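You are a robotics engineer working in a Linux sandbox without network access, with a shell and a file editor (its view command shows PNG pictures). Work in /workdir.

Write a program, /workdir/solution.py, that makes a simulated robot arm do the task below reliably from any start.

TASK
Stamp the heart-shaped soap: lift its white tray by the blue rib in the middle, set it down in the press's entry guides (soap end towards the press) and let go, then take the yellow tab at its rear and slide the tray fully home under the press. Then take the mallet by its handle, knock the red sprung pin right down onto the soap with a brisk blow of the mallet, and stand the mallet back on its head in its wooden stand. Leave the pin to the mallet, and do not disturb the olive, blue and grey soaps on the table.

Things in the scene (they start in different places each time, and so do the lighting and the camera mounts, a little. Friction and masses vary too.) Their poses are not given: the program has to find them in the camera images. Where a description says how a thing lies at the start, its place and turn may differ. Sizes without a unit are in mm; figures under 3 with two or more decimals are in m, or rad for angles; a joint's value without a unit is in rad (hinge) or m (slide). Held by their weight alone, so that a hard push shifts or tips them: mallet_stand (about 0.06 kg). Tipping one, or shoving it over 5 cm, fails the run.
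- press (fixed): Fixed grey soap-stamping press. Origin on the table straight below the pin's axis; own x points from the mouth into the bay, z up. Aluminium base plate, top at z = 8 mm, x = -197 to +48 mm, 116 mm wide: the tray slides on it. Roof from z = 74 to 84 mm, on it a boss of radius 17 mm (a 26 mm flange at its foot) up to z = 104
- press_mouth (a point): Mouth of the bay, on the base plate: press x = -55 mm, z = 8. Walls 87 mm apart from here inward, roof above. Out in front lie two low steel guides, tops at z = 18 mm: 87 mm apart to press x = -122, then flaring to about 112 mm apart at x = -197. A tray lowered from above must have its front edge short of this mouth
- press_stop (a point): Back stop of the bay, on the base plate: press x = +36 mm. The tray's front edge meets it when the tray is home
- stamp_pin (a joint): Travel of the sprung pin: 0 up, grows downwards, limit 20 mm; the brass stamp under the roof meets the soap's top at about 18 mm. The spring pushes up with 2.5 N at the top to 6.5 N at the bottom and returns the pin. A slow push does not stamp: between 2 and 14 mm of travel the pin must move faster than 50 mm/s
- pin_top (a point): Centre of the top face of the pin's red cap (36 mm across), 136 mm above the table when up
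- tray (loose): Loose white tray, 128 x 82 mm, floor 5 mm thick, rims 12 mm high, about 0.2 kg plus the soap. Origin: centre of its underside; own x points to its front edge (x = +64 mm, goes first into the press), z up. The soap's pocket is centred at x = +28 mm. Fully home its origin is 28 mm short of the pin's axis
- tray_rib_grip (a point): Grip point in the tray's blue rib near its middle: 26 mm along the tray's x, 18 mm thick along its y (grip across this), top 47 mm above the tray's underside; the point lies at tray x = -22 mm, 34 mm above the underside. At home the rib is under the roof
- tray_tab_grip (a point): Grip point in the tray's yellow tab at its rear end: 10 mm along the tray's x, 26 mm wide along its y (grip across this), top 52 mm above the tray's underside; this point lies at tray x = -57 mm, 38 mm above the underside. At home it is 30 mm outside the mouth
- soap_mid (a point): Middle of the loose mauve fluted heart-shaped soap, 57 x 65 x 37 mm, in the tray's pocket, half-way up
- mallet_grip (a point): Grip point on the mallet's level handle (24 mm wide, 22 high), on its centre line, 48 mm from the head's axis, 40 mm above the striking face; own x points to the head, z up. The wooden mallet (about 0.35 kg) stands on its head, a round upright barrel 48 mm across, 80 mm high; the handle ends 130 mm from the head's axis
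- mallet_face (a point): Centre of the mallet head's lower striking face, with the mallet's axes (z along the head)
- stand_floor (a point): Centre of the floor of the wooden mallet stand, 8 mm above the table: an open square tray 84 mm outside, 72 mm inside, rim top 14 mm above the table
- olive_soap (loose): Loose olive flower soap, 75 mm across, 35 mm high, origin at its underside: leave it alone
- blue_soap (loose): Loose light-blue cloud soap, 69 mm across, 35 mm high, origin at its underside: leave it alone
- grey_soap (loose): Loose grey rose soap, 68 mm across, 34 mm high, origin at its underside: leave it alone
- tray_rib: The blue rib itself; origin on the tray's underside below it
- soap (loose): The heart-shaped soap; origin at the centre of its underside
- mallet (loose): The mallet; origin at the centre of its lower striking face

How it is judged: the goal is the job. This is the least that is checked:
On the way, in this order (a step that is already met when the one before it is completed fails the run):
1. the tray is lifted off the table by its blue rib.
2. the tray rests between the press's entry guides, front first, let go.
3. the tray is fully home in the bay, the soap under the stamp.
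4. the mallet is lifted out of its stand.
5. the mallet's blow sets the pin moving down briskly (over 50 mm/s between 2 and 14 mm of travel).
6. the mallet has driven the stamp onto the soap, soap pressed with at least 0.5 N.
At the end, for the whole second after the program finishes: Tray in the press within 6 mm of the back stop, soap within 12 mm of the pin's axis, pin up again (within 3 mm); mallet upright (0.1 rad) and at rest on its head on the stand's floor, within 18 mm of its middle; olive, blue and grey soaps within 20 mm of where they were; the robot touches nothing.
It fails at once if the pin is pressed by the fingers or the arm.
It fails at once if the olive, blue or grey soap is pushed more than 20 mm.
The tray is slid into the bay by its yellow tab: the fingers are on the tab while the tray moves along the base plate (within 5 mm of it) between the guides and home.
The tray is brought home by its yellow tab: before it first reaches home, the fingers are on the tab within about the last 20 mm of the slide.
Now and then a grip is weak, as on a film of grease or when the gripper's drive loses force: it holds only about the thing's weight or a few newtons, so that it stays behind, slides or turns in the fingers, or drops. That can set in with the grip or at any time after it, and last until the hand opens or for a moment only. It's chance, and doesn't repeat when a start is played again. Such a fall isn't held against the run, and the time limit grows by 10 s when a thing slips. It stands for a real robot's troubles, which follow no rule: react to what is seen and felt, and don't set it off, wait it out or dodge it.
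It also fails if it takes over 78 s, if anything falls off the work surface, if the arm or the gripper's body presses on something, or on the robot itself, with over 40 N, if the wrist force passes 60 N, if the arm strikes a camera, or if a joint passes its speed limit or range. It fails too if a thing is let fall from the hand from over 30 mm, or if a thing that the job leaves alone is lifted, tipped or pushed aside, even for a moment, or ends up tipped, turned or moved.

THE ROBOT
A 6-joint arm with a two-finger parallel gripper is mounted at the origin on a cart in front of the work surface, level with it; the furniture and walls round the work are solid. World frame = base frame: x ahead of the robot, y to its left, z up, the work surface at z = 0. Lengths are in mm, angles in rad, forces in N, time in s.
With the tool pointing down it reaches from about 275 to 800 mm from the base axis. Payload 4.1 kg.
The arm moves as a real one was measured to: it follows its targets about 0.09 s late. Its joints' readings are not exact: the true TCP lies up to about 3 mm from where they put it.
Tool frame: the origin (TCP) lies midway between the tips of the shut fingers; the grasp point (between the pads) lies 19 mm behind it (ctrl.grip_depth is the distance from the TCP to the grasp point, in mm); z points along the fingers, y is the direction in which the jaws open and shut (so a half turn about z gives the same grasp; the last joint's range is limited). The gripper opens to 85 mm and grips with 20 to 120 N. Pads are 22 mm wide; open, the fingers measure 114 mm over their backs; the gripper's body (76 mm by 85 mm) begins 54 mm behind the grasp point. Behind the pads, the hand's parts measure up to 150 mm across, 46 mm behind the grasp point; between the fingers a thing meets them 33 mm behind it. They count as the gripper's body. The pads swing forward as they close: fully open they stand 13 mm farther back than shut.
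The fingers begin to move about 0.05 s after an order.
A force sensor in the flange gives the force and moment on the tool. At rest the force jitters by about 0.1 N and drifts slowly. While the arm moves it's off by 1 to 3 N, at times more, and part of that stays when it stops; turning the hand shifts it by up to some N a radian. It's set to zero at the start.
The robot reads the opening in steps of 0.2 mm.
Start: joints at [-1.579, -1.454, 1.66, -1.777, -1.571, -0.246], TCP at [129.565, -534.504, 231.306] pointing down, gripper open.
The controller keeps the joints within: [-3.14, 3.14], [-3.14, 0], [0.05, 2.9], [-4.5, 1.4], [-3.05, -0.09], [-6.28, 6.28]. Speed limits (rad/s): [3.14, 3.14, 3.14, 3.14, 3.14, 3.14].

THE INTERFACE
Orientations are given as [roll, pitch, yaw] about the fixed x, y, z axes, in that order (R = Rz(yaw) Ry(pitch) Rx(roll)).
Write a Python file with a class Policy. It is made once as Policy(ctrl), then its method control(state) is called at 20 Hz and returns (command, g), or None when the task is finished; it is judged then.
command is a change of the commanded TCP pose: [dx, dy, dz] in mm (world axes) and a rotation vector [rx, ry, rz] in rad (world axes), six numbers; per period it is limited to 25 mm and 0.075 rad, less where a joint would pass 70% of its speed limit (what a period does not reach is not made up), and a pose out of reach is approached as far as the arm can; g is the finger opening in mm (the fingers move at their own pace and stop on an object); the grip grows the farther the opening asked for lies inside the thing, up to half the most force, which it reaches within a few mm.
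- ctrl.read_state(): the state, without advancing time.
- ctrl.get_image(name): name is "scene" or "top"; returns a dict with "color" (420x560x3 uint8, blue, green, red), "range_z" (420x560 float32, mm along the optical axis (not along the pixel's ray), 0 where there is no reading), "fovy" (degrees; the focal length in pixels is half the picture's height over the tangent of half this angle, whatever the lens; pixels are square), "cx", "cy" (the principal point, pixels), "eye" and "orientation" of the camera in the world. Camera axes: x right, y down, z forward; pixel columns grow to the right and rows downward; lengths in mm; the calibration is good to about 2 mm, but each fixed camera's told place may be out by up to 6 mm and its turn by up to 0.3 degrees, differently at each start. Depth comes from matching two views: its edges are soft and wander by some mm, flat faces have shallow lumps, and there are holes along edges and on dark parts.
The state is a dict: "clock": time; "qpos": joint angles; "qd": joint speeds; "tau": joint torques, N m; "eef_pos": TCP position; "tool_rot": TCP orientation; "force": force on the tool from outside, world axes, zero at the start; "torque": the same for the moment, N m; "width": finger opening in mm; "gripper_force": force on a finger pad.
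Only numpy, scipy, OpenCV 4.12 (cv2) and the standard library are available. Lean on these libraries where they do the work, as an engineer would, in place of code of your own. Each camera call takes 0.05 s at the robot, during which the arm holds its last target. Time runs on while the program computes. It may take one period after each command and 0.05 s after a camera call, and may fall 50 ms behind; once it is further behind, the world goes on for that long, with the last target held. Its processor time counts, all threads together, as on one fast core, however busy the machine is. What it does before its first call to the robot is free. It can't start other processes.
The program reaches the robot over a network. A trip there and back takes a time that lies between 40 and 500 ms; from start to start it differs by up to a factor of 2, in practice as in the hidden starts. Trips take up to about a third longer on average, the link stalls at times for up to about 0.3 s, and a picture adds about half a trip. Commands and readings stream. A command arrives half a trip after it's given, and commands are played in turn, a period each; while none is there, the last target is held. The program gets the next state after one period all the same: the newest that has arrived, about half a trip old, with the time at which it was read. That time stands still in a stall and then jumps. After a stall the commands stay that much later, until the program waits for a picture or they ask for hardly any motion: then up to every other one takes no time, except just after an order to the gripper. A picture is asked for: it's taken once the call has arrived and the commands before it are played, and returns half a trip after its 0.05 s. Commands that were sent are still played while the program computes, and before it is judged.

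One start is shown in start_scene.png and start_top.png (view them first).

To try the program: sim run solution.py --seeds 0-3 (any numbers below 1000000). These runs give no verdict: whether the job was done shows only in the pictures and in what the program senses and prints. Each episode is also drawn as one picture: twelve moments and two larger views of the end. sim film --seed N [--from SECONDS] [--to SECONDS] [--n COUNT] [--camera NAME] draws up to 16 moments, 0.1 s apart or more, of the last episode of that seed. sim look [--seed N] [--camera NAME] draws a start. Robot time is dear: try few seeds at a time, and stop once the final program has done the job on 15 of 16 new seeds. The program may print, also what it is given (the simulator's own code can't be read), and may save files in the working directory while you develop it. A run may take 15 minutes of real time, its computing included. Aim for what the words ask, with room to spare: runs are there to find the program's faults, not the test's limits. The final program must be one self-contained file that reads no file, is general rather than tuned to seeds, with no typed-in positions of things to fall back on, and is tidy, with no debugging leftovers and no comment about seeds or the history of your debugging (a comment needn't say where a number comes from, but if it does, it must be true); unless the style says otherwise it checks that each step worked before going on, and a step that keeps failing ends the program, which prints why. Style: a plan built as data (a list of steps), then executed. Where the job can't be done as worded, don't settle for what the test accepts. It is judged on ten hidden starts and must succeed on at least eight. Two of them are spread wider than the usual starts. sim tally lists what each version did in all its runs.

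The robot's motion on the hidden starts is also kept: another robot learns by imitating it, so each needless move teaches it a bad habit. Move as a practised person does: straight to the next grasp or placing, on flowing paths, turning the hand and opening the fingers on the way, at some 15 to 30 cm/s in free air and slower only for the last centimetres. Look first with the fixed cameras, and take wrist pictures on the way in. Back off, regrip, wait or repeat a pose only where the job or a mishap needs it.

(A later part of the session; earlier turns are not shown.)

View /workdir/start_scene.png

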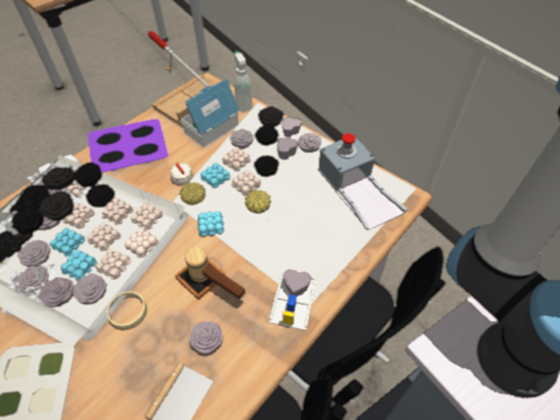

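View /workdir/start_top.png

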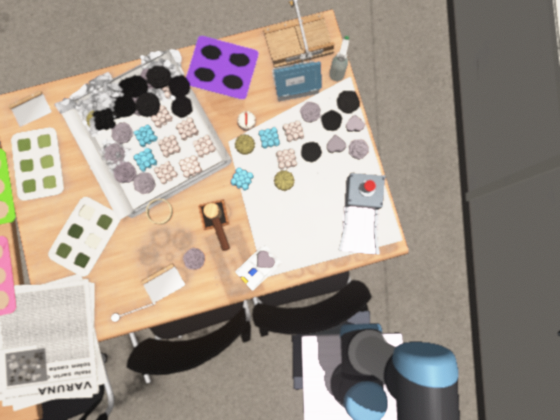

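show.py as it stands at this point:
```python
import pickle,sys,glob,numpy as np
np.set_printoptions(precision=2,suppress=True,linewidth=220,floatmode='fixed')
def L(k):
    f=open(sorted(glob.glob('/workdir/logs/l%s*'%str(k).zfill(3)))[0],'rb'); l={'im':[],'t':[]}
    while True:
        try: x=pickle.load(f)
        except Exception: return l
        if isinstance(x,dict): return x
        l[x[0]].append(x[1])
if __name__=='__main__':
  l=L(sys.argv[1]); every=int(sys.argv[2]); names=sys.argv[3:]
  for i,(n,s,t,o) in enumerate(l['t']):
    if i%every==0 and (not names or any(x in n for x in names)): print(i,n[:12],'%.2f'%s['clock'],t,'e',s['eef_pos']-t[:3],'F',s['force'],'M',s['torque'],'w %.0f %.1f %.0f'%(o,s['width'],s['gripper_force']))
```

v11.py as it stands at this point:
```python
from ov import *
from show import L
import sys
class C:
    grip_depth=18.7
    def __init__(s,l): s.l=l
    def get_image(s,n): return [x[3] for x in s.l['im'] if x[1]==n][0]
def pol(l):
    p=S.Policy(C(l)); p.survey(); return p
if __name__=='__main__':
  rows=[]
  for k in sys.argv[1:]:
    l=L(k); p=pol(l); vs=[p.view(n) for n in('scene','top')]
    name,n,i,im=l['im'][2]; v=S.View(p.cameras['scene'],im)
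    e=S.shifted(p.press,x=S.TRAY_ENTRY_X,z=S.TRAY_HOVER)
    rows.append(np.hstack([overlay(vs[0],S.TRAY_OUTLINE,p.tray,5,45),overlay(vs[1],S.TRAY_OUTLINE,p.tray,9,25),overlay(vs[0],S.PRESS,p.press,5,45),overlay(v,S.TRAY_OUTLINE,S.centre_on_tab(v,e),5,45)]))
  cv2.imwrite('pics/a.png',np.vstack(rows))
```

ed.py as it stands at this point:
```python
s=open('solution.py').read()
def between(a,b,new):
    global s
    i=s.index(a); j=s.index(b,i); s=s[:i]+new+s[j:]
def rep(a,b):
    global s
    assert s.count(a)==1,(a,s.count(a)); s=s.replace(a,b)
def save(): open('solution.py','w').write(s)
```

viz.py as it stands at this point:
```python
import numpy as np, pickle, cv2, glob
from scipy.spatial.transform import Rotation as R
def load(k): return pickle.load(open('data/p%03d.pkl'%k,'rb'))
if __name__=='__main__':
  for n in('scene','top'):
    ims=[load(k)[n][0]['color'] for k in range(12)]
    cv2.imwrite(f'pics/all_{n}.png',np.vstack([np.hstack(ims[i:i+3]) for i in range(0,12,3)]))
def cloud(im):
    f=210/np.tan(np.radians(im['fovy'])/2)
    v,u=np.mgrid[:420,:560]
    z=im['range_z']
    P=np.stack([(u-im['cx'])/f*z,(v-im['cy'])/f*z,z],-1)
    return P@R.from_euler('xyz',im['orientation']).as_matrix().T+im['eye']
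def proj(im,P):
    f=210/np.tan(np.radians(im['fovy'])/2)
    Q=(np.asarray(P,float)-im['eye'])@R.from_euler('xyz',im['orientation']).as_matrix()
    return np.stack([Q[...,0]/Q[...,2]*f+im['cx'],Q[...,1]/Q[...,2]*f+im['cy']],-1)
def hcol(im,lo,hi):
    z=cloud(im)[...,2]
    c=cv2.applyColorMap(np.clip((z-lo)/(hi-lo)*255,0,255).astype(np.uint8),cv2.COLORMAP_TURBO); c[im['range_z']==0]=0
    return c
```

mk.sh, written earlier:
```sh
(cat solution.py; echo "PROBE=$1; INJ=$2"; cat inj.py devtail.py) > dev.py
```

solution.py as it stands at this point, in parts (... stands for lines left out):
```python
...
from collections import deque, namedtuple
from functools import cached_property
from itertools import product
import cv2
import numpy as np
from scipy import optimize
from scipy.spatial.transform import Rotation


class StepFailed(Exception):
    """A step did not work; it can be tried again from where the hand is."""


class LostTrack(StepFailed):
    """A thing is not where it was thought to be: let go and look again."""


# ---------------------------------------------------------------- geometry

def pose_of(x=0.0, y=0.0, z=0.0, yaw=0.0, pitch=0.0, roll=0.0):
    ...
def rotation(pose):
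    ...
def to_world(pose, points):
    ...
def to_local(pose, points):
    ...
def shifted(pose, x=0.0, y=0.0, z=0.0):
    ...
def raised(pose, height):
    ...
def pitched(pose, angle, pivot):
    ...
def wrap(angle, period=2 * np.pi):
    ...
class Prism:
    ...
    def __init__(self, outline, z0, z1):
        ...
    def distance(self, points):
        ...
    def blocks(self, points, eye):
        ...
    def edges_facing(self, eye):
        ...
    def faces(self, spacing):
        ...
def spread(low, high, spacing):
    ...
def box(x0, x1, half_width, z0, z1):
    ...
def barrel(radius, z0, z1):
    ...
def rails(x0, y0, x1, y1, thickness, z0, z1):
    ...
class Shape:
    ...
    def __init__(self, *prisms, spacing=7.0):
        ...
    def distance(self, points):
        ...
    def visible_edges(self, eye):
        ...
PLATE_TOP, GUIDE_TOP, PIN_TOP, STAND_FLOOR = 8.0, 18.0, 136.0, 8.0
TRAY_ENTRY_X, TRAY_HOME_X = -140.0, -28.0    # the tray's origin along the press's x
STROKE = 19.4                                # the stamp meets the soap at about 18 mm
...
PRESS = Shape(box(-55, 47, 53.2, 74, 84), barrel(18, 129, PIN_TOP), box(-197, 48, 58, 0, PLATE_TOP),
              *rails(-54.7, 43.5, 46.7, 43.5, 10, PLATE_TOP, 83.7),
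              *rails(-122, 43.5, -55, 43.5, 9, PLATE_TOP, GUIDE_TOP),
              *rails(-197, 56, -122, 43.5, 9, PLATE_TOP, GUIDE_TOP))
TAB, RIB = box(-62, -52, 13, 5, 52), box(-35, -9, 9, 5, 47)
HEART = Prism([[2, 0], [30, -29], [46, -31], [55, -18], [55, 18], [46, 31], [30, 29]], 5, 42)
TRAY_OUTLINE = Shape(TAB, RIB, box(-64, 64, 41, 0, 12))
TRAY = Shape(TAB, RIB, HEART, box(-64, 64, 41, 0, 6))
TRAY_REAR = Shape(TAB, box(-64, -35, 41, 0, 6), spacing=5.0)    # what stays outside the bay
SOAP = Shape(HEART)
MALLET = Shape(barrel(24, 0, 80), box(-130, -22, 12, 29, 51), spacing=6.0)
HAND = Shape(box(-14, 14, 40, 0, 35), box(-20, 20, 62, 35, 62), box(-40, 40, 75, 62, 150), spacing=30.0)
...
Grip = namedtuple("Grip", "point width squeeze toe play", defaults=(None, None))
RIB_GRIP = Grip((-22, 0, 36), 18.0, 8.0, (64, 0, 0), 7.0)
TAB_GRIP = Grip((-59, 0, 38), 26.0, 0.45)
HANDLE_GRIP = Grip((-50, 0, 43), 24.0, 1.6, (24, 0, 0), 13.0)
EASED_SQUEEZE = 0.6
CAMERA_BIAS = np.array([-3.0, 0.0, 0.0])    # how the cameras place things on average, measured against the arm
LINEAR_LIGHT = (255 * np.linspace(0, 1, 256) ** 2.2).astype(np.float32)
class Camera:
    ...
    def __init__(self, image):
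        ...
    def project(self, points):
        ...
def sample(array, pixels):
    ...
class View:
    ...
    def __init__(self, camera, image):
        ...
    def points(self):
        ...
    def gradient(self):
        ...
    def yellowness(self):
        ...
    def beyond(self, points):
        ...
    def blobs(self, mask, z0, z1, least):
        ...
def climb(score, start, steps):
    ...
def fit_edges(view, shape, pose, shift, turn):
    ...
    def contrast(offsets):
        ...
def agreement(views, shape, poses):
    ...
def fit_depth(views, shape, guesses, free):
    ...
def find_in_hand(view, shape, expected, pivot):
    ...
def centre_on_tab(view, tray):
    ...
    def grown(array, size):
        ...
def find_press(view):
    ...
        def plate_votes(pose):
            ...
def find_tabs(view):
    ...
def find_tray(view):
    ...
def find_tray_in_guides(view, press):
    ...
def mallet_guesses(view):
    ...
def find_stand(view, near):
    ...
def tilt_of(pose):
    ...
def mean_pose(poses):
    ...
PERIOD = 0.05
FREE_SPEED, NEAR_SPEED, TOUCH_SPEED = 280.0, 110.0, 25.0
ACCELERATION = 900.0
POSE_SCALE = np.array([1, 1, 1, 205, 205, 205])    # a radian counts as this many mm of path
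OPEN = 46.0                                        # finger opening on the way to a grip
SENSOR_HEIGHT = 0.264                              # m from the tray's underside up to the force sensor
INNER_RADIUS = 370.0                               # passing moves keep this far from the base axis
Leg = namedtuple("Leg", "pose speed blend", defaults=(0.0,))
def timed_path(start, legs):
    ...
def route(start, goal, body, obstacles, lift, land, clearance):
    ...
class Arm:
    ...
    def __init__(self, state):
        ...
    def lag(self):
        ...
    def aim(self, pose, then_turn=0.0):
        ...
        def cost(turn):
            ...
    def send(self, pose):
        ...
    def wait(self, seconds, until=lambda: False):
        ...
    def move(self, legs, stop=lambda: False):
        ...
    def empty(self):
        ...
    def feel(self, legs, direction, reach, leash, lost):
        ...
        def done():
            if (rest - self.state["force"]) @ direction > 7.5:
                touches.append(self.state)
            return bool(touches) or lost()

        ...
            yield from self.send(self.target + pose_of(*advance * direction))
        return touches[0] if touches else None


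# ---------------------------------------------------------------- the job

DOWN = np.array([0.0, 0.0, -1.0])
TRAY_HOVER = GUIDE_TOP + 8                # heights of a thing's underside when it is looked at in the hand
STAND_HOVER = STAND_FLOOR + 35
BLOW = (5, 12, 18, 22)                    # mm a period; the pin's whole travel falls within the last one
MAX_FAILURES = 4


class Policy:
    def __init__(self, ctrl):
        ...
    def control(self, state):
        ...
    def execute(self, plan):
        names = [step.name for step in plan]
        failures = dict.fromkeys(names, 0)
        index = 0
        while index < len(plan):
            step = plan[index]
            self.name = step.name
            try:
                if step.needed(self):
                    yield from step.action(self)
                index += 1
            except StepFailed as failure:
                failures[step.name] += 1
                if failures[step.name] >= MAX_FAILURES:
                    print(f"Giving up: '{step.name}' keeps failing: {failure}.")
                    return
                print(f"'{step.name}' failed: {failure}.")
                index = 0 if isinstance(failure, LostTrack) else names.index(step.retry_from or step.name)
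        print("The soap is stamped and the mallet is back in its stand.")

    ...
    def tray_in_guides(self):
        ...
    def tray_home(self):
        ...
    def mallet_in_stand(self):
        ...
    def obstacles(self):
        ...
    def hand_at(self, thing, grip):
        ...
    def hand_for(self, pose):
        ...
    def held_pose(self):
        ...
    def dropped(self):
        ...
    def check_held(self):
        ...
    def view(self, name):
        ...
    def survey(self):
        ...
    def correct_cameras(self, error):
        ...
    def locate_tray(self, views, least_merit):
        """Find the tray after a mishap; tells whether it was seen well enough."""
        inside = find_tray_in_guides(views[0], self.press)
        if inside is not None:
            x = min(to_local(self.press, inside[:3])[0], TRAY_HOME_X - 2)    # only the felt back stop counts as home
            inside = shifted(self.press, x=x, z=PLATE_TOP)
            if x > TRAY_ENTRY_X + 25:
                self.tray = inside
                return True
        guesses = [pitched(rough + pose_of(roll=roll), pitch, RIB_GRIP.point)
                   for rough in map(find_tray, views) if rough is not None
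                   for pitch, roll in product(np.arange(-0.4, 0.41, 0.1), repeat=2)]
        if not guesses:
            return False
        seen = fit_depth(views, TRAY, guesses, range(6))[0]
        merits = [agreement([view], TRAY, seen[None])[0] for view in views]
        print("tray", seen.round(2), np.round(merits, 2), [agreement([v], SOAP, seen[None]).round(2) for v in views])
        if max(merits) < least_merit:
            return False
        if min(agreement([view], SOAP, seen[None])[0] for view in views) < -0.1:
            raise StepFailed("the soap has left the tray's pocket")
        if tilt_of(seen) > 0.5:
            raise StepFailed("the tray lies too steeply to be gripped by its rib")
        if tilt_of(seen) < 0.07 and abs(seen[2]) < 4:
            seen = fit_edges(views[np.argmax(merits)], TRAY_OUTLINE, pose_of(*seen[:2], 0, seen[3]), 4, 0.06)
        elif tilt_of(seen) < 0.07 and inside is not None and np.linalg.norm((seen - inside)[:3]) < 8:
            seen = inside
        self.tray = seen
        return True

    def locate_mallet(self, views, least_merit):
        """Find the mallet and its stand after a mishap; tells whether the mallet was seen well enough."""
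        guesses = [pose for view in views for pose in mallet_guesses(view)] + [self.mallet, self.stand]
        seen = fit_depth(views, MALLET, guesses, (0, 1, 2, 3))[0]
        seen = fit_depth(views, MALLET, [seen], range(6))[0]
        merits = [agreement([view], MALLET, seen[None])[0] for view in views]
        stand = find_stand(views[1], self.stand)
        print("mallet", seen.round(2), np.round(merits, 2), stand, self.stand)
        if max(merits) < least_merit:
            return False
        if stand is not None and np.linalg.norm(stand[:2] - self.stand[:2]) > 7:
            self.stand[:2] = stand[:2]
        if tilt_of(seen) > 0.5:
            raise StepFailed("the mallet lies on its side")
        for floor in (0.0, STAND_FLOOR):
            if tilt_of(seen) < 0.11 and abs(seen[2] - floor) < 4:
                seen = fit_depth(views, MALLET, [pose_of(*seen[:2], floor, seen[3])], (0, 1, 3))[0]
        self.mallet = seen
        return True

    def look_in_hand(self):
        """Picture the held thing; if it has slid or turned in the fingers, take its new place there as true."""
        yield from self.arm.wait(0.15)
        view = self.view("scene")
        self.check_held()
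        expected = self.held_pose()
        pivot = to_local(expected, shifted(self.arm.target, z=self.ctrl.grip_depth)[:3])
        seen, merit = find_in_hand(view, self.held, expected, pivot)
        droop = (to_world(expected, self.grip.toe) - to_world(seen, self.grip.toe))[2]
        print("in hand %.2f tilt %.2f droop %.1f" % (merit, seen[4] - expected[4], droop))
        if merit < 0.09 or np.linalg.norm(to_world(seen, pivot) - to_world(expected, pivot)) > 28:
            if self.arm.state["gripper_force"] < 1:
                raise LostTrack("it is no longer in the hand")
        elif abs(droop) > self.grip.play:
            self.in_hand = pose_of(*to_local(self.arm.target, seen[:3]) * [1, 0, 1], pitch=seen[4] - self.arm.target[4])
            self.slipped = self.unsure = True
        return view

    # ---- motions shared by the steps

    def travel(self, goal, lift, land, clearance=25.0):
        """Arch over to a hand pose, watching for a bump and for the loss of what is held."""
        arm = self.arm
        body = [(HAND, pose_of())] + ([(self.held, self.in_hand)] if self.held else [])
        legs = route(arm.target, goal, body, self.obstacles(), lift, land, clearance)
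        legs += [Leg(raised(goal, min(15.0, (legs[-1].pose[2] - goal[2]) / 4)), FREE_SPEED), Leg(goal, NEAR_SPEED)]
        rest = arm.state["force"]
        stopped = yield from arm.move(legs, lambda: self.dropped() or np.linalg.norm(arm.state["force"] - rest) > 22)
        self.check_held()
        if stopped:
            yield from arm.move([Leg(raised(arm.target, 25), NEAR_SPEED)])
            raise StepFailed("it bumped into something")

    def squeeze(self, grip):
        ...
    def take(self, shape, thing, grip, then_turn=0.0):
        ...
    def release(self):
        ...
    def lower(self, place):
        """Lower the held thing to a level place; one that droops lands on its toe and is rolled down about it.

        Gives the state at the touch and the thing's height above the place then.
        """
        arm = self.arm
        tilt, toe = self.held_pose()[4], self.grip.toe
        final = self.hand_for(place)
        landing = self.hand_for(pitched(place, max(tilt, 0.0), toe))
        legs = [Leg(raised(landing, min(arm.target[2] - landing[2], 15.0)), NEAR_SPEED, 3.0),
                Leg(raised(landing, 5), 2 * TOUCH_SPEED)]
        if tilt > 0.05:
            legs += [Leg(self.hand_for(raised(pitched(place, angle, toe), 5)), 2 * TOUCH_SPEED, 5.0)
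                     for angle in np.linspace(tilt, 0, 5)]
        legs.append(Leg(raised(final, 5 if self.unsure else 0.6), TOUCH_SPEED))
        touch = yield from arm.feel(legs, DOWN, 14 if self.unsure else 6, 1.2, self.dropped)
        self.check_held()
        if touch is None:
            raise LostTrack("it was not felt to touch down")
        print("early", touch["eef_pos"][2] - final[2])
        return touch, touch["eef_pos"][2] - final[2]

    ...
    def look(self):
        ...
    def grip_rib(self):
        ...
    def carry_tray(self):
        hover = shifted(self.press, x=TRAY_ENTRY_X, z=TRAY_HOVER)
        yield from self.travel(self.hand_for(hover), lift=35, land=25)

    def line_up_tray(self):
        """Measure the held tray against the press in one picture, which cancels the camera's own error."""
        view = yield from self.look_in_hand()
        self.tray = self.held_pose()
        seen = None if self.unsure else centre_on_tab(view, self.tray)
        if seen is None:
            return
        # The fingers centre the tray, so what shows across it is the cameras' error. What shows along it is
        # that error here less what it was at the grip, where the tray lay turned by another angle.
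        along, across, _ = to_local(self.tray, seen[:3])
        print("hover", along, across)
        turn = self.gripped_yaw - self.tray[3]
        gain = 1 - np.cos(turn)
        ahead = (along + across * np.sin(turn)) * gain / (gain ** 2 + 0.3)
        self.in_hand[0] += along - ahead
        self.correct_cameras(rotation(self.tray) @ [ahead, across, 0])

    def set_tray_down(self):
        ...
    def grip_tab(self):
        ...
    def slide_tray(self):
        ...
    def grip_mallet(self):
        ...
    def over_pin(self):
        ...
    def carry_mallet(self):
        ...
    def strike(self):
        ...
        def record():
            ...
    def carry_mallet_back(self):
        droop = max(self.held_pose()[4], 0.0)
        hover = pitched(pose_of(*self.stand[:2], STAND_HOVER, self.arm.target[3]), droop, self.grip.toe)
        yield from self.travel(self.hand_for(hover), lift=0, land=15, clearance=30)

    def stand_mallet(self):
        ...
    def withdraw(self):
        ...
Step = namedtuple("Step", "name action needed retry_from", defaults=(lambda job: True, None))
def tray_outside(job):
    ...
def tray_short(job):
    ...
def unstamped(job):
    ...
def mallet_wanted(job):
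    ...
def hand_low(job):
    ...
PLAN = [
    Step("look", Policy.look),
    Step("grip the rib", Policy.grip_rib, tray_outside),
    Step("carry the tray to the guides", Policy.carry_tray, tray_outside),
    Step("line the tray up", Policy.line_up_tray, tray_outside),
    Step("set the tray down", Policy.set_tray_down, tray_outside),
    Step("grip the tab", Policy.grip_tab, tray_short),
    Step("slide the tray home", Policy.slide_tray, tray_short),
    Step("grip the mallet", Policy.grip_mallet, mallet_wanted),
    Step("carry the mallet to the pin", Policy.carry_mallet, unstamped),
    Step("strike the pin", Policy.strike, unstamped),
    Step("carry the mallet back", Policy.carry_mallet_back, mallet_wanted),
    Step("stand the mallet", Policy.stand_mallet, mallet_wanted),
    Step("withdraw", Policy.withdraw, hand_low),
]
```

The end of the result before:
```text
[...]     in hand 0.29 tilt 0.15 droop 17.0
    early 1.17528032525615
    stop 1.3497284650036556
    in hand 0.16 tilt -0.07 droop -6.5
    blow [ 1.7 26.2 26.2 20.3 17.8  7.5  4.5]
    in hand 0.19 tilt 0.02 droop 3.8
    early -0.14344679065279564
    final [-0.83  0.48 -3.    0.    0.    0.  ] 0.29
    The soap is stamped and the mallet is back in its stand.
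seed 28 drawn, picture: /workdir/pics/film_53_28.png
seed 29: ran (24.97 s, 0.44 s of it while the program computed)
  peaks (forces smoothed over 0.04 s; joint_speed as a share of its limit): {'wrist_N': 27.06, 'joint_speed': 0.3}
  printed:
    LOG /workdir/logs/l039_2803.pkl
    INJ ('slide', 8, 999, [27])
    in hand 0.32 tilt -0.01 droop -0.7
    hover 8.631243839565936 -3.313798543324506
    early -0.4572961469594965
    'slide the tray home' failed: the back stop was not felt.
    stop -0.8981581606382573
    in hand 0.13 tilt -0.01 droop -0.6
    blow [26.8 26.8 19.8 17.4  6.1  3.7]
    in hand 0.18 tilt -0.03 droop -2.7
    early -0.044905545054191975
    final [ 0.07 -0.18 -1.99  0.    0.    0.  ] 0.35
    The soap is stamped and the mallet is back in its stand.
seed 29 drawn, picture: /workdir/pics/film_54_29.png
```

```bash
cd /workdir; python3 show.py 036 1 | tail -75 | awk 'NR>50 || NR%3==0' | cut -c1-180; python3 v11.py 036; sim film --seed 26 --from 5 --to 8.6 --n 12
```

View /workdir/pics/a.png

```text
88 grip the rib 4.93 [452.95 433.00  17.30   2.00   0.00   0.00] e [-0.18 -0.09  3.35] F [ 0.00 -0.35 -1.32] M [ 0.01 -0.01 -0.00] w 10 46.1 0
91 grip the rib 5.09 [452.95 433.00  17.30   2.00   0.00   0.00] e [-0.09 -0.06 -0.14] F [ 0.64  0.21 -0.32] M [ 0.01 -0.00 -0.02] w 10 31.5 0
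94 carry the tr 5.24 [452.95 433.00  21.74   2.00   0.00   0.00] e [ 0.09  0.04 -4.36] F [0.47 0.11 1.13] M [-0.05 -0.08 -0.02] w 10 17.2 60
97 carry the tr 5.38 [453.19 428.72  43.94   1.99   0.00   0.00] e [ -0.61   3.99 -24.06] F [-0.66  0.56 -3.97] M [ 0.04  0.20 -0.07] w 10 17.2 60
100 carry the tr 5.53 [454.46 406.75  62.18   1.89   0.00   0.00] e [ -1.66  23.02 -23.71] F [-0.26  1.44 -4.86] M [-0.16 -0.01 -0.03] w 10 16.5 64
103 carry the tr 5.69 [456.17 377.10  73.33   1.76   0.00   0.00] e [ -1.91  33.22 -13.32] F [-0.96  0.55 -3.07] M [ 0.05 -0.04 -0.02] w 10 16.5 64
106 carry the tr 5.84 [457.88 347.45  84.49   1.62   0.00   0.00] e [ -2.03  33.57 -12.93] F [ 0.20 -0.18 -4.11] M [-0.06 -0.02 -0.02] w 10 16.5 64
109 carry the tr 5.98 [459.59 317.80  95.64   1.49   0.00   0.00] e [ -2.10  35.21 -13.53] F [-0.08  0.75 -3.38] M [-0.05 -0.01 -0.01] w 10 16.5 64
112 carry the tr 6.13 [461.30 288.13 106.70   1.36   0.00   0.00] e [ -2.12  35.21 -13.46] F [ 0.27  0.94 -4.69] M [-0.06 -0.00 -0.02] w 10 16.5 64
115 carry the tr 6.29 [463.03 258.14 116.05   1.23   0.00   0.00] e [ -2.03  33.91 -11.10] F [-0.51  0.47 -3.04] M [-0.06  0.02 -0.00] w 10 16.5 64
118 carry the tr 6.44 [464.78 227.81 123.07   1.09   0.00   0.00] e [-2.01 34.32 -8.46] F [ 0.52  1.42 -2.60] M [-0.06  0.01 -0.01] w 10 16.5 64
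121 carry the tr 6.59 [466.54 197.24 127.74   0.96   0.00   0.00] e [-2.05 34.62 -5.81] F [ 0.29 -0.01 -3.77] M [-0.07  0.02 -0.01] w 10 16.5 64
124 carry the tr 6.74 [468.31 166.52 130.03   0.82   0.00   0.00] e [-2.07 34.81 -3.11] F [-1.41  0.79 -3.27] M [-0.07  0.05  0.03] w 10 16.5 64
127 carry the tr 6.89 [470.09 135.75 130.30   0.68   0.00   0.00] e [-2.07 34.89 -0.78] F [ 0.31  1.34 -3.20] M [-0.01  0.03 -0.01] w 10 16.5 64
130 carry the tr 7.04 [471.86 105.01 128.98   0.54   0.00   0.00] e [-2.08 34.89  1.08] F [ 1.02 -0.76 -2.98] M [-0.04  0.04 -0.01] w 10 16.5 64
133 carry the tr 7.19 [473.61  74.67 122.23   0.41   0.00   0.00] e [-2.01 34.50  6.77] F [-0.03  1.27 -2.38] M [-0.04  0.04  0.04] w 10 16.5 64
136 carry the tr 7.34 [475.30  45.32 109.78   0.28   0.00   0.00] e [-1.91 33.45 13.27] F [ 0.18  0.16 -3.29] M [-0.04  0.06 -0.02] w 10 16.5 64
137 carry the tr 7.39 [475.84  35.86 104.43   0.24   0.00   0.00] e [-1.89 32.97 15.35] F [-1.00  0.54 -2.15] M [-0.03  0.07  0.03] w 10 16.5 64
138 carry the tr 7.44 [476.38  26.57  98.52   0.20   0.00   0.00] e [-1.87 32.43 17.28] F [-0.58 -1.29 -2.66] M [-0.02  0.06  0.00] w 10 16.5 64
139 carry the tr 7.49 [476.91  17.35  92.45   0.15   0.00   0.00] e [-1.84 31.96 18.89] F [-0.13 -0.90 -2.73] M [-0.04  0.05 -0.01] w 10 16.5 64
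140 carry the tr 7.54 [477.44   8.12  86.38   0.11   0.00   0.00] e [-1.81 31.66 19.86] F [-0.84  0.21 -3.20] M [-0.04  0.07  0.02] w 10 16.5 64
141 carry the tr 7.59 [477.95  -0.68  80.59   0.07   0.00   0.00] e [-1.79 31.10 20.01] F [ 0.28  0.28 -3.92] M [-0.01  0.05  0.01] w 10 16.5 64
142 carry the tr 7.64 [478.38  -8.05  75.74   0.04   0.00   0.00] e [-1.71 29.19 18.92] F [-0.05  0.39 -3.61] M [-0.00  0.07  0.01] w 10 16.5 64
143 carry the tr 7.69 [478.72 -13.93  71.84   0.01   0.00   0.00] e [-1.55 25.89 16.79] F [-0.44  0.87 -2.35] M [-0.02  0.04  0.04] w 10 16.5 64
144 carry the tr 7.74 [478.93 -17.70  67.28  -0.00   0.00   0.00] e [-1.33 20.87 15.54] F [-0.15  0.44 -4.22] M [-0.10  0.08  0.02] w 10 16.5 64
145 carry the tr 7.79 [479.02 -19.30  60.87  -0.01   0.00   0.00] e [-1.05 14.67 16.77] F [ 0.24 -0.66 -3.82] M [-0.15  0.08  0.02] w 10 16.5 64
146 carry the tr 7.84 [479.03 -19.36  53.28  -0.01   0.00   0.00] e [-0.72  8.35 19.88] F [ 0.42  0.29 -3.29] M [-0.18  0.05  0.04] w 10 16.5 64
147 carry the tr 7.89 [479.03 -19.36  47.74  -0.01   0.00   0.00] e [-0.32  3.75 20.85] F [ 0.17 -0.48 -2.57] M [-0.23  0.04  0.00] w 10 16.5 64
148 carry the tr 7.94 [479.03 -19.36  44.42  -0.01   0.00   0.00] e [-0.06  1.16 18.47] F [ 0.43 -1.37 -3.44] M [-0.19  0.04 -0.03] w 10 16.5 64
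149 carry the tr 7.98 [479.03 -19.36  43.30  -0.01   0.00   0.00] e [-0.03  0.31 14.03] F [-0.49 -0.02 -4.12] M [-0.10  0.05  0.03] w 10 16.5 64
150 line the tra 8.04 [479.03 -19.36  43.30  -0.01   0.00   0.00] e [-0.10  0.03  7.04] F [-2.84 -1.12  8.30] M [0.18 0.07 0.07] w 10 16.5 66
151 line the tra 8.09 [479.03 -19.36  43.30  -0.01   0.00   0.00] e [ 0.45 -0.15  3.49] F [-3.12 -1.73 17.93] M [0.37 0.13 0.01] w 10 16.5 68
152 line the tra 8.14 [479.03 -19.36  43.30  -0.01   0.00   0.00] e [ 0.88 -0.39  1.93] F [-3.85 -3.26 23.17] M [0.24 0.03 0.04] w 10 16.5 70
153 set the tray 8.19 [479.54 -20.23  43.08  -0.01   0.00   0.00] e [0.54 0.46 1.60] F [-2.90 -2.62 20.91] M [ 0.33 -0.15  0.01] w 17 16.5 71
154 set the tray 8.35 [481.05 -22.82  42.41  -0.01   0.00   0.00] e [-0.61  3.09  2.30] F [-1.44 -1.58 19.55] M [ 0.46 -0.60 -0.02] w 17 16.5 71
155 set the tray 8.39 [483.46 -26.95  41.35  -0.01   0.00   0.00] e [-2.99  7.15  3.35] F [-2.19 -1.13 20.17] M [ 0.67 -0.40  0.03] w 17 16.5 71
156 set the tray 8.45 [485.29 -30.08  40.06  -0.01   0.00   0.00] e [-4.78  9.62  4.08] F [-3.31  0.53 11.43] M [0.63 0.15 0.08] w 17 17.5 35
157 set the tray 8.50 [485.82 -31.00  37.43  -0.01   0.00   0.00] e [-4.47  8.79  5.84] F [ 3.67  5.59 -0.60] M [ 0.84 -0.89  0.13] w 17 17.5 25
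158 set the tray 8.54 [485.83 -31.00  35.03  -0.01   0.00   0.00] e [-3.55  6.21  6.99] F [-0.45  0.59 -3.95] M [0.11 0.04 0.01] w 17 17.5 20
159 set the tray 8.59 [485.83 -31.00  32.64  -0.01   0.00   0.00] e [-1.96  3.94  7.77] F [-1.96 13.97 -0.63] M [4.23 0.47 0.48] w 17 17.5 26
160 set the tray 8.64 [485.83 -31.00  33.74  -0.01   0.00   0.00] e [-0.80  3.51  4.81] F [-15.13  38.17  34.17] M [10.24  3.85  0.70] w 17 17.5 36
picture: /workdir/pics/part_2_26.png
```

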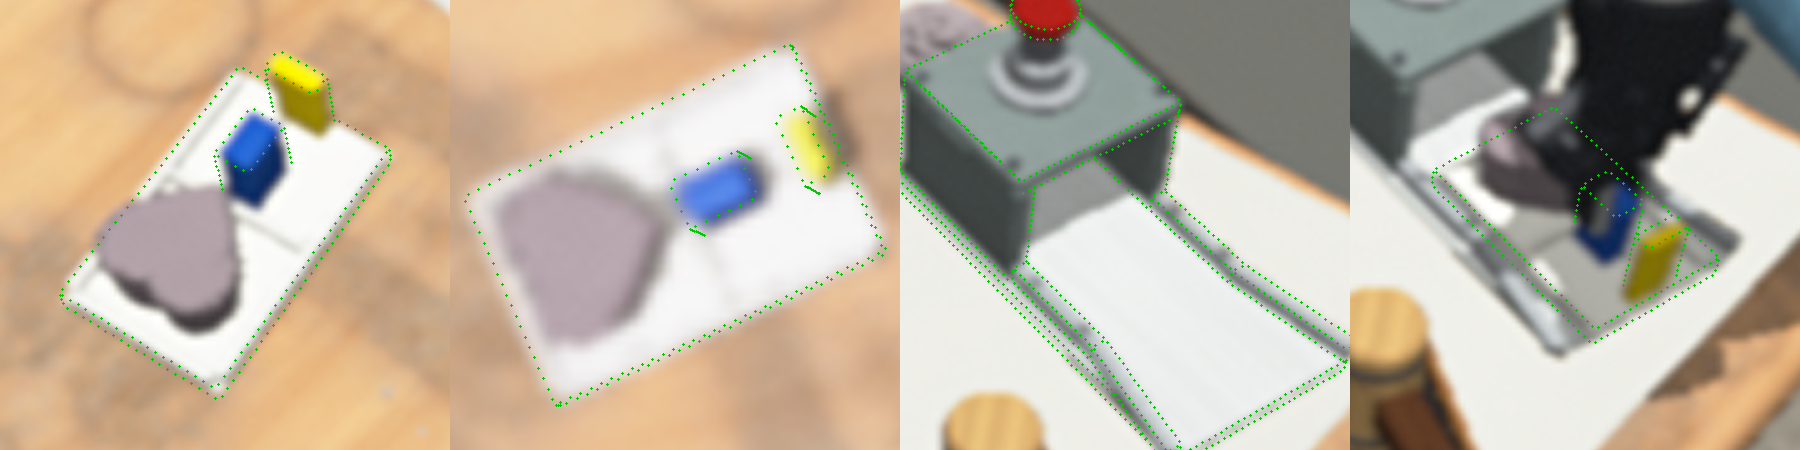

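```bash
cd /workdir; python3 - <<'E'
from ed import *
rep("TRAY_HOVER = GUIDE_TOP + 8 ","TRAY_HOVER = GUIDE_TOP + 26")
rep('''        print("in hand %.2f tilt %.2f droop %.1f" % (merit, seen[4] - expected[4], droop))
        if merit < 0.09 or np.linalg.norm(to_world(seen, pivot) - to_world(expected, pivot)) > 28:''','''        slide = to_world(seen, pivot) - to_world(expected, pivot)
        print("in hand %.2f tilt %.2f droop %.1f sink %.1f" % (merit, seen[4] - expected[4], droop, -slide[2]))
        if merit < 0.09 or np.linalg.norm(slide) > 30:''')
rep("elif abs(droop) > self.grip.play:","elif max(abs(droop), 1.7 * abs(slide[2])) > self.grip.play:")
rep("        seen = None if self.unsure else centre_on_tab(view, self.tray)\n        if seen is None:","        seen = centre_on_tab(view, self.tray)\n        if seen is None or abs(to_local(self.tray, seen[:3])[1]) > 8:")
rep("gain = 1 - np.cos(turn)","gain = 0.0 if self.unsure else 1 - np.cos(turn)")
rep('''        legs = [Leg(raised(landing, min(arm.target[2] - landing[2], 15.0)), NEAR_SPEED, 3.0),
''','''        height = arm.target[2] - landing[2]
        legs = [Leg(raised(landing, min(height, 22.0)), NEAR_SPEED, 5.0), Leg(raised(landing, min(height, 14.0)), NEAR_SPEED),
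''')
rep('''            if (rest - self.state["force"]) @ direction > 7.5:''','''            change = rest - self.state["force"]
            if change @ direction > 7.5 or np.linalg.norm(change) > 25:''')
rep("lift, land, clearance=25.0):","lift, land, clearance=30.0):")
rep("self.hand_for(hover), lift=35, land=25)","self.hand_for(hover), lift=35, land=10)")
rep("lift=0, land=15, clearance=30)","lift=0, land=15)")
rep('''class LostTrack(StepFailed):''','''class Hopeless(StepFailed):
    """A mishap that trying again cannot put right."""


class LostTrack(StepFailed):''')
for m in("the soap has left","the tray lies too","the mallet lies on"): rep('StepFailed("'+m,'Hopeless("'+m)
rep('''                if failures[step.name] >= MAX_FAILURES:
                    print(f"Giving up: '{step.name}' keeps failing: {failure}.")
                    return
                print(f"'{step.name}' failed: {failure}.")
''','''                print(f"Step '{step.name}' failed: {failure}.")
                if isinstance(failure, Hopeless) or failures[step.name] >= MAX_FAILURES:
                    print("Giving up: this cannot be put right.")
                    return
''')
save()
E
cat > v19.py <<'E'
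from v11 import *
l=L('034'); p=pol(l); r=[]
for name,n,i,im in l['im'][5:7]:
    v=S.View(p.cameras[n],im); r.append(overlay(v,S.TRAY_OUTLINE,S.pose_of(444.4,83.6,0,.44),*((8,36) if n=='scene' else (12,24)),0))
cv2.imwrite('pics/a.png',np.hstack(r))
E
python3 v19.py
```

View /workdir/pics/a.png

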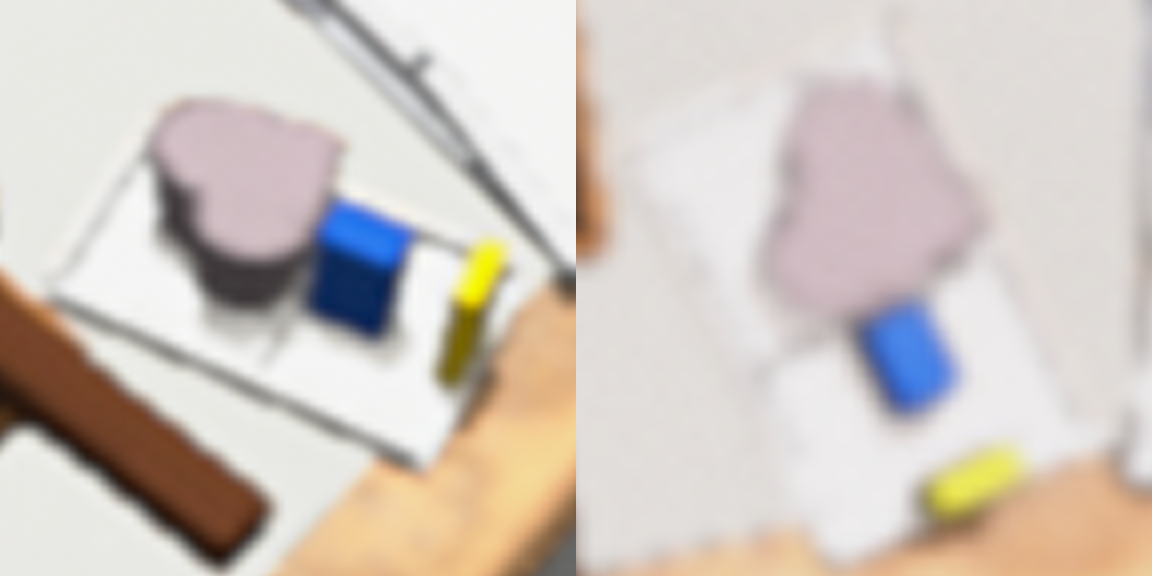

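```bash
cd /workdir; python3 - <<'E'
from ed import *
between("        if min(agreement([view], SOAP","        if tilt_of(seen) > 0.5:\n            raise Hopeless(\"the tray",'''        soap = [agreement([view], SOAP, seen[None])[0] for view in views]
        if min(soap) < -0.1:
            raise Hopeless("the soap has left the tray's pocket")
        if max(soap) < 0.3:
            print("The soap seems to have shifted in its pocket; the stamp may land off centre.")
''')
save()
E
cat > off5.py <<'E'
import numpy as np, solution as S, glob
from viz import load
from show import L
np.set_printoptions(precision=1,suppress=True,linewidth=220)
class C:
    grip_depth=18.7
    def __init__(s,d,g): s.d=d; s.g=np.array(g)
    def get_image(s,n): im=s.d[n]; return dict(im,color=np.clip(im['color']*s.g,0,255).astype(np.uint8))
D=[{n:load(k)[n][0] for n in('scene','top')} for k in range(14)]
for f in sorted(glob.glob('logs/*'))[18:26]+sorted(glob.glob('logs/*'))[32:]:
    l=L(f[6:-4]); D.append({x[1]:x[3] for x in l['im'][:2]})
for k,d in enumerate(D):
    ref=None;o=[]
    for g in((1,1,1),(.6,.6,.6),(1.2,1.2,1.2),(.85,1,1.12),(1.12,1,.88)):
        p=S.Policy(C(d,g))
        try: p.survey()
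        except Exception as e: o.append(str(e)); continue
        r=np.array([p.press,p.tray,p.mallet])
        if ref is None: ref=r; continue
        e=r-ref; o.append('%.1f/%.1f'%(np.abs(e[:,:2]).max(),57.3*np.abs(S.wrap(e[:,3])).max()))
    print(k,*o)
E
OMP_NUM_THREADS=1 python3 off5.py; sh mk.sh False "[]"; sim run dev.py --seeds 30-37 | grep -v -e drawn -e INJ
```

```text
0 0.8/0.2 2.9/0.1 2.1/0.4 3.2/0.3
1 1.1/0.4 0.2/0.2 2.8/1.0 0.6/0.7
2 0.3/0.1 0.4/0.2 242.1/28.1 0.8/0.4
3 0.1/0.0 0.5/0.1 1.5/0.2 0.2/0.2
4 0.1/0.1 1.5/0.4 0.1/0.2 0.3/0.1
5 0.2/0.3 1.8/0.4 0.1/0.0 1.8/0.3
6 0.1/0.2 0.5/0.6 0.2/0.4 1.9/0.3
7 0.0/0.1 0.4/0.1 0.1/0.2 0.1/0.1
8 0.7/0.5 0.8/0.1 0.3/0.2 0.2/0.4
9 0.1/0.0 0.8/0.1 0.2/0.1 0.5/0.1
10 0.1/0.1 1.6/0.1 0.1/0.1 0.1/0.0
11 0.5/0.2 1.2/0.7 0.5/0.1 0.6/0.3
12 0.4/0.2 0.3/0.2 0.1/0.2 0.7/0.1
13 0.4/0.7 0.7/0.1 0.1/0.1 0.3/0.7
14 0.3/0.1 0.6/0.3 0.3/0.2 0.5/0.4
15 0.2/0.2 0.4/0.2 0.1/0.3 0.1/0.0
16 0.1/0.5 0.3/0.3 0.0/0.1 0.3/0.6
17 0.2/0.1 0.1/0.3 0.3/0.1 0.1/0.0
18 0.2/0.1 0.3/0.6 0.1/0.2 0.3/0.4
19 0.1/0.4 0.6/1.1 0.2/0.2 0.6/0.2
20 0.3/0.0 0.2/0.4 0.1/0.0 0.5/0.2
21 0.7/0.2 0.7/0.4 0.2/0.1 0.2/0.0
22 0.1/0.1 0.6/0.9 0.3/0.1 1.0/1.0
23 0.6/0.2 0.6/0.2 0.6/0.2 0.8/0.1
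24 0.1/0.1 0.4/0.1 0.6/0.2 0.5/0.1
25 0.2/0.1 1.4/0.2 1.3/1.3 1.5/0.0
26 0.1/0.0 0.3/0.1 0.2/0.1 0.2/0.1
27 0.4/0.1 0.9/0.2 0.3/0.2 0.5/0.1
28 0.3/0.1 0.2/0.1 4.0/0.5 1.2/0.0
29 0.0/0.0 0.5/0.1 2.3/0.1 0.2/0.1
seed 30: ran (25.62 s, 0.4 s of it while the program computed)
  peaks (forces smoothed over 0.04 s; joint_speed as a share of its limit): {'wrist_N': 23.9, 'joint_speed': 0.3}
  printed:
    LOG /workdir/logs/l040_2927.pkl
    in hand 0.34 tilt 0.12 droop 12.1 sink 2.4
    hover -0.7668226631400444 0.806518119084914
    early 0.31488692878545876
    stop -0.20260072557464268
    in hand 0.16 tilt -0.04 droop -3.2 sink -0.1
    blow [10.9 28.1 28.1 24.4 20.8  8.1]
    in hand 0.21 tilt -0.03 droop -0.8 sink 1.5
    early 0.9085064119147148
    final [-0.5  -2.97 -1.01  0.    0.    0.  ] 0.48
    The soap is stamped and the mallet is back in its stand.
seed 31: ran (21.79 s, 0.41 s of it while the program computed)
  peaks (forces smoothed over 0.04 s; joint_speed as a share of its limit): {'wrist_N': 27.79, 'joint_speed': 0.34}
  printed:
    LOG /workdir/logs/l042_2922.pkl
    in hand 0.28 tilt 0.01 droop 0.9 sink 0.3
    hover 2.2174099344519917 0.6959971930135409
    early -0.46865874296205234
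    stop -2.320426995033819
    in hand 0.34 tilt -0.01 droop 2.2 sink 3.3
    blow [ 1.  24.3 24.3 19.2 17.   8.3  4.9]
    in hand 0.43 tilt -0.02 droop 0.7 sink 2.1
    early -0.003024779595300231
    final [ 1.58 -2.52 -2.12  0.    0.    0.  ] 0.49
    The soap is stamped and the mallet is back in its stand.
seed 32: ran (23.97 s, 0.43 s of it while the program computed)
  peaks (forces smoothed over 0.04 s; joint_speed as a share of its limit): {'wrist_N': 22.68, 'joint_speed': 0.3}
  printed:
    LOG /workdir/logs/l041_2924.pkl
    in hand 0.34 tilt -0.00 droop -0.3 sink -0.2
    hover 2.8174745821177685 3.95900111289162
    early -0.4025374379135691
    stop -0.2192971154099421
    in hand 0.16 tilt -0.07 droop -5.8 sink -0.3
    blow [19.9 19.9 18.8 15.9  8.3  4.6]
    in hand 0.18 tilt -0.06 droop -4.1 sink 0.4
    early -0.1386954434660268
    final [ 0.54 -0.14 -0.84  0.    0.    0.  ] 0.24
    The soap is stamped and the mallet is back in its stand.
seed 33: ran (21.06 s, 0.39 s of it while the program computed)
  peaks (forces smoothed over 0.04 s; joint_speed as a share of its limit): {'wrist_N': 28.37, 'joint_speed': 0.3}
  printed:
    LOG /workdir/logs/l043_2926.pkl
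    in hand 0.27 tilt 0.04 droop 5.4 sink 1.6
    hover 3.886799607289448 -4.1696132972222095
    early 0.5760138033082747
    stop -1.9312638388368306
    in hand 0.17 tilt -0.02 droop -1.1 sink 0.7
    blow [ 0.8 23.1 23.1 18.3 15.4  4.4]
    in hand 0.18 tilt 0.02 droop 2.6 sink 1.1
    early -0.026124866756575216
    final [ 0.43 -2.39 -1.59  0.    0.    0.  ] 0.37
    The soap is stamped and the mallet is back in its stand.
seed 34: ran (23.61 s, 0.25 s of it while the program computed)
  peaks (forces smoothed over 0.04 s; joint_speed as a share of its limit): {'wrist_N': 25.85, 'joint_speed': 0.47}
  printed:
    LOG /workdir/logs/l044_2964.pkl
    in hand 0.29 tilt -0.00 droop -0.0 sink 0.3
    hover 1.096327453167354 0.1409850441229785
    early -0.29957124973400084
    stop -1.9637000205963235
    in hand 0.18 tilt 0.02 droop 3.3 sink 2.1
    blow [29.4 29.4 26.4 25.2 20.5  7.5]
    in hand 0.22 tilt 0.01 droop 2.8 sink 2.3
    early 1.0663275392920468
    final [ 0.41 -3.23 -1.18  0.    0.    0.  ] 0.46
    The soap is stamped and the mallet is back in its stand.
seed 35: ran (25.17 s, 0.71 s of it while the program computed)
  peaks (forces smoothed over 0.04 s; joint_speed as a share of its limit): {'wrist_N': 20.72, 'joint_speed': 0.29}
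  printed:
    LOG /workdir/logs/l045_2972.pkl
    in hand 0.33 tilt -0.01 droop 0.4 sink 0.9
    hover 0.286578771312391 -3.0480749572025987
    early -0.1521983551269308
    stop -0.8503507005396576
    in hand 0.25 tilt -0.01 droop 0.9 sink 1.6
    blow [12.7 12.7 16.3 14.5  8.   4.1]
    in hand 0.20 tilt 0.00 droop 1.2 sink 1.1
    early -0.06735250019740846
    final [-0.85 -1.43 -2.8   0.    0.    0.  ] 0.29
    The soap is stamped and the mallet is back in its stand.
seed 36: ran (22.78 s, 0.65 s of it while the program computed)
  peaks (forces smoothed over 0.04 s; joint_speed as a share of its limit): {'wrist_N': 29.16, 'joint_speed': 0.41}
  printed:
    LOG /workdir/logs/l046_2975.pkl
    in hand 0.29 tilt 0.01 droop 1.8 sink 1.0
    hover -2.5543973487260803 2.291995663979054
    early -0.06694144884440689
    stop -0.7990018536332658
    in hand 0.17 tilt 0.03 droop 6.2 sink 4.1
    blow [25.4 25.4 21.1 20.  12.   5.1]
    in hand 0.21 tilt 0.01 droop 1.4 sink 0.9
    early -0.0651991344856313
    final [-0.91 -0.51 -0.68  0.    0.    0.  ] 0.33
    The soap is stamped and the mallet is back in its stand.
seed 37: ran (20.24 s, 0.39 s of it while the program computed)
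  peaks (forces smoothed over 0.04 s; joint_speed as a share of its limit): {'wrist_N': 25.14, 'joint_speed': 0.43}
  printed:
    LOG /workdir/logs/l047_2978.pkl
    in hand 0.32 tilt -0.00 droop 0.4 sink 0.7
    hover 5.137092688811402 0.9588105439798029
    early -0.19216323988800355
    stop -0.23023111848624744
    in hand 0.27 tilt -0.01 droop 1.8 sink 2.7
    blow [21.5 21.5 19.3 17.8 10.2  4.2]
    in hand 0.29 tilt -0.01 droop 1.0 sink 1.8
    early -0.14159653453987175
    final [-0.9  -4.68 -0.54  0.    0.    0.  ] 0.47
    The soap is stamped and the mallet is back in its stand.
8 run
```

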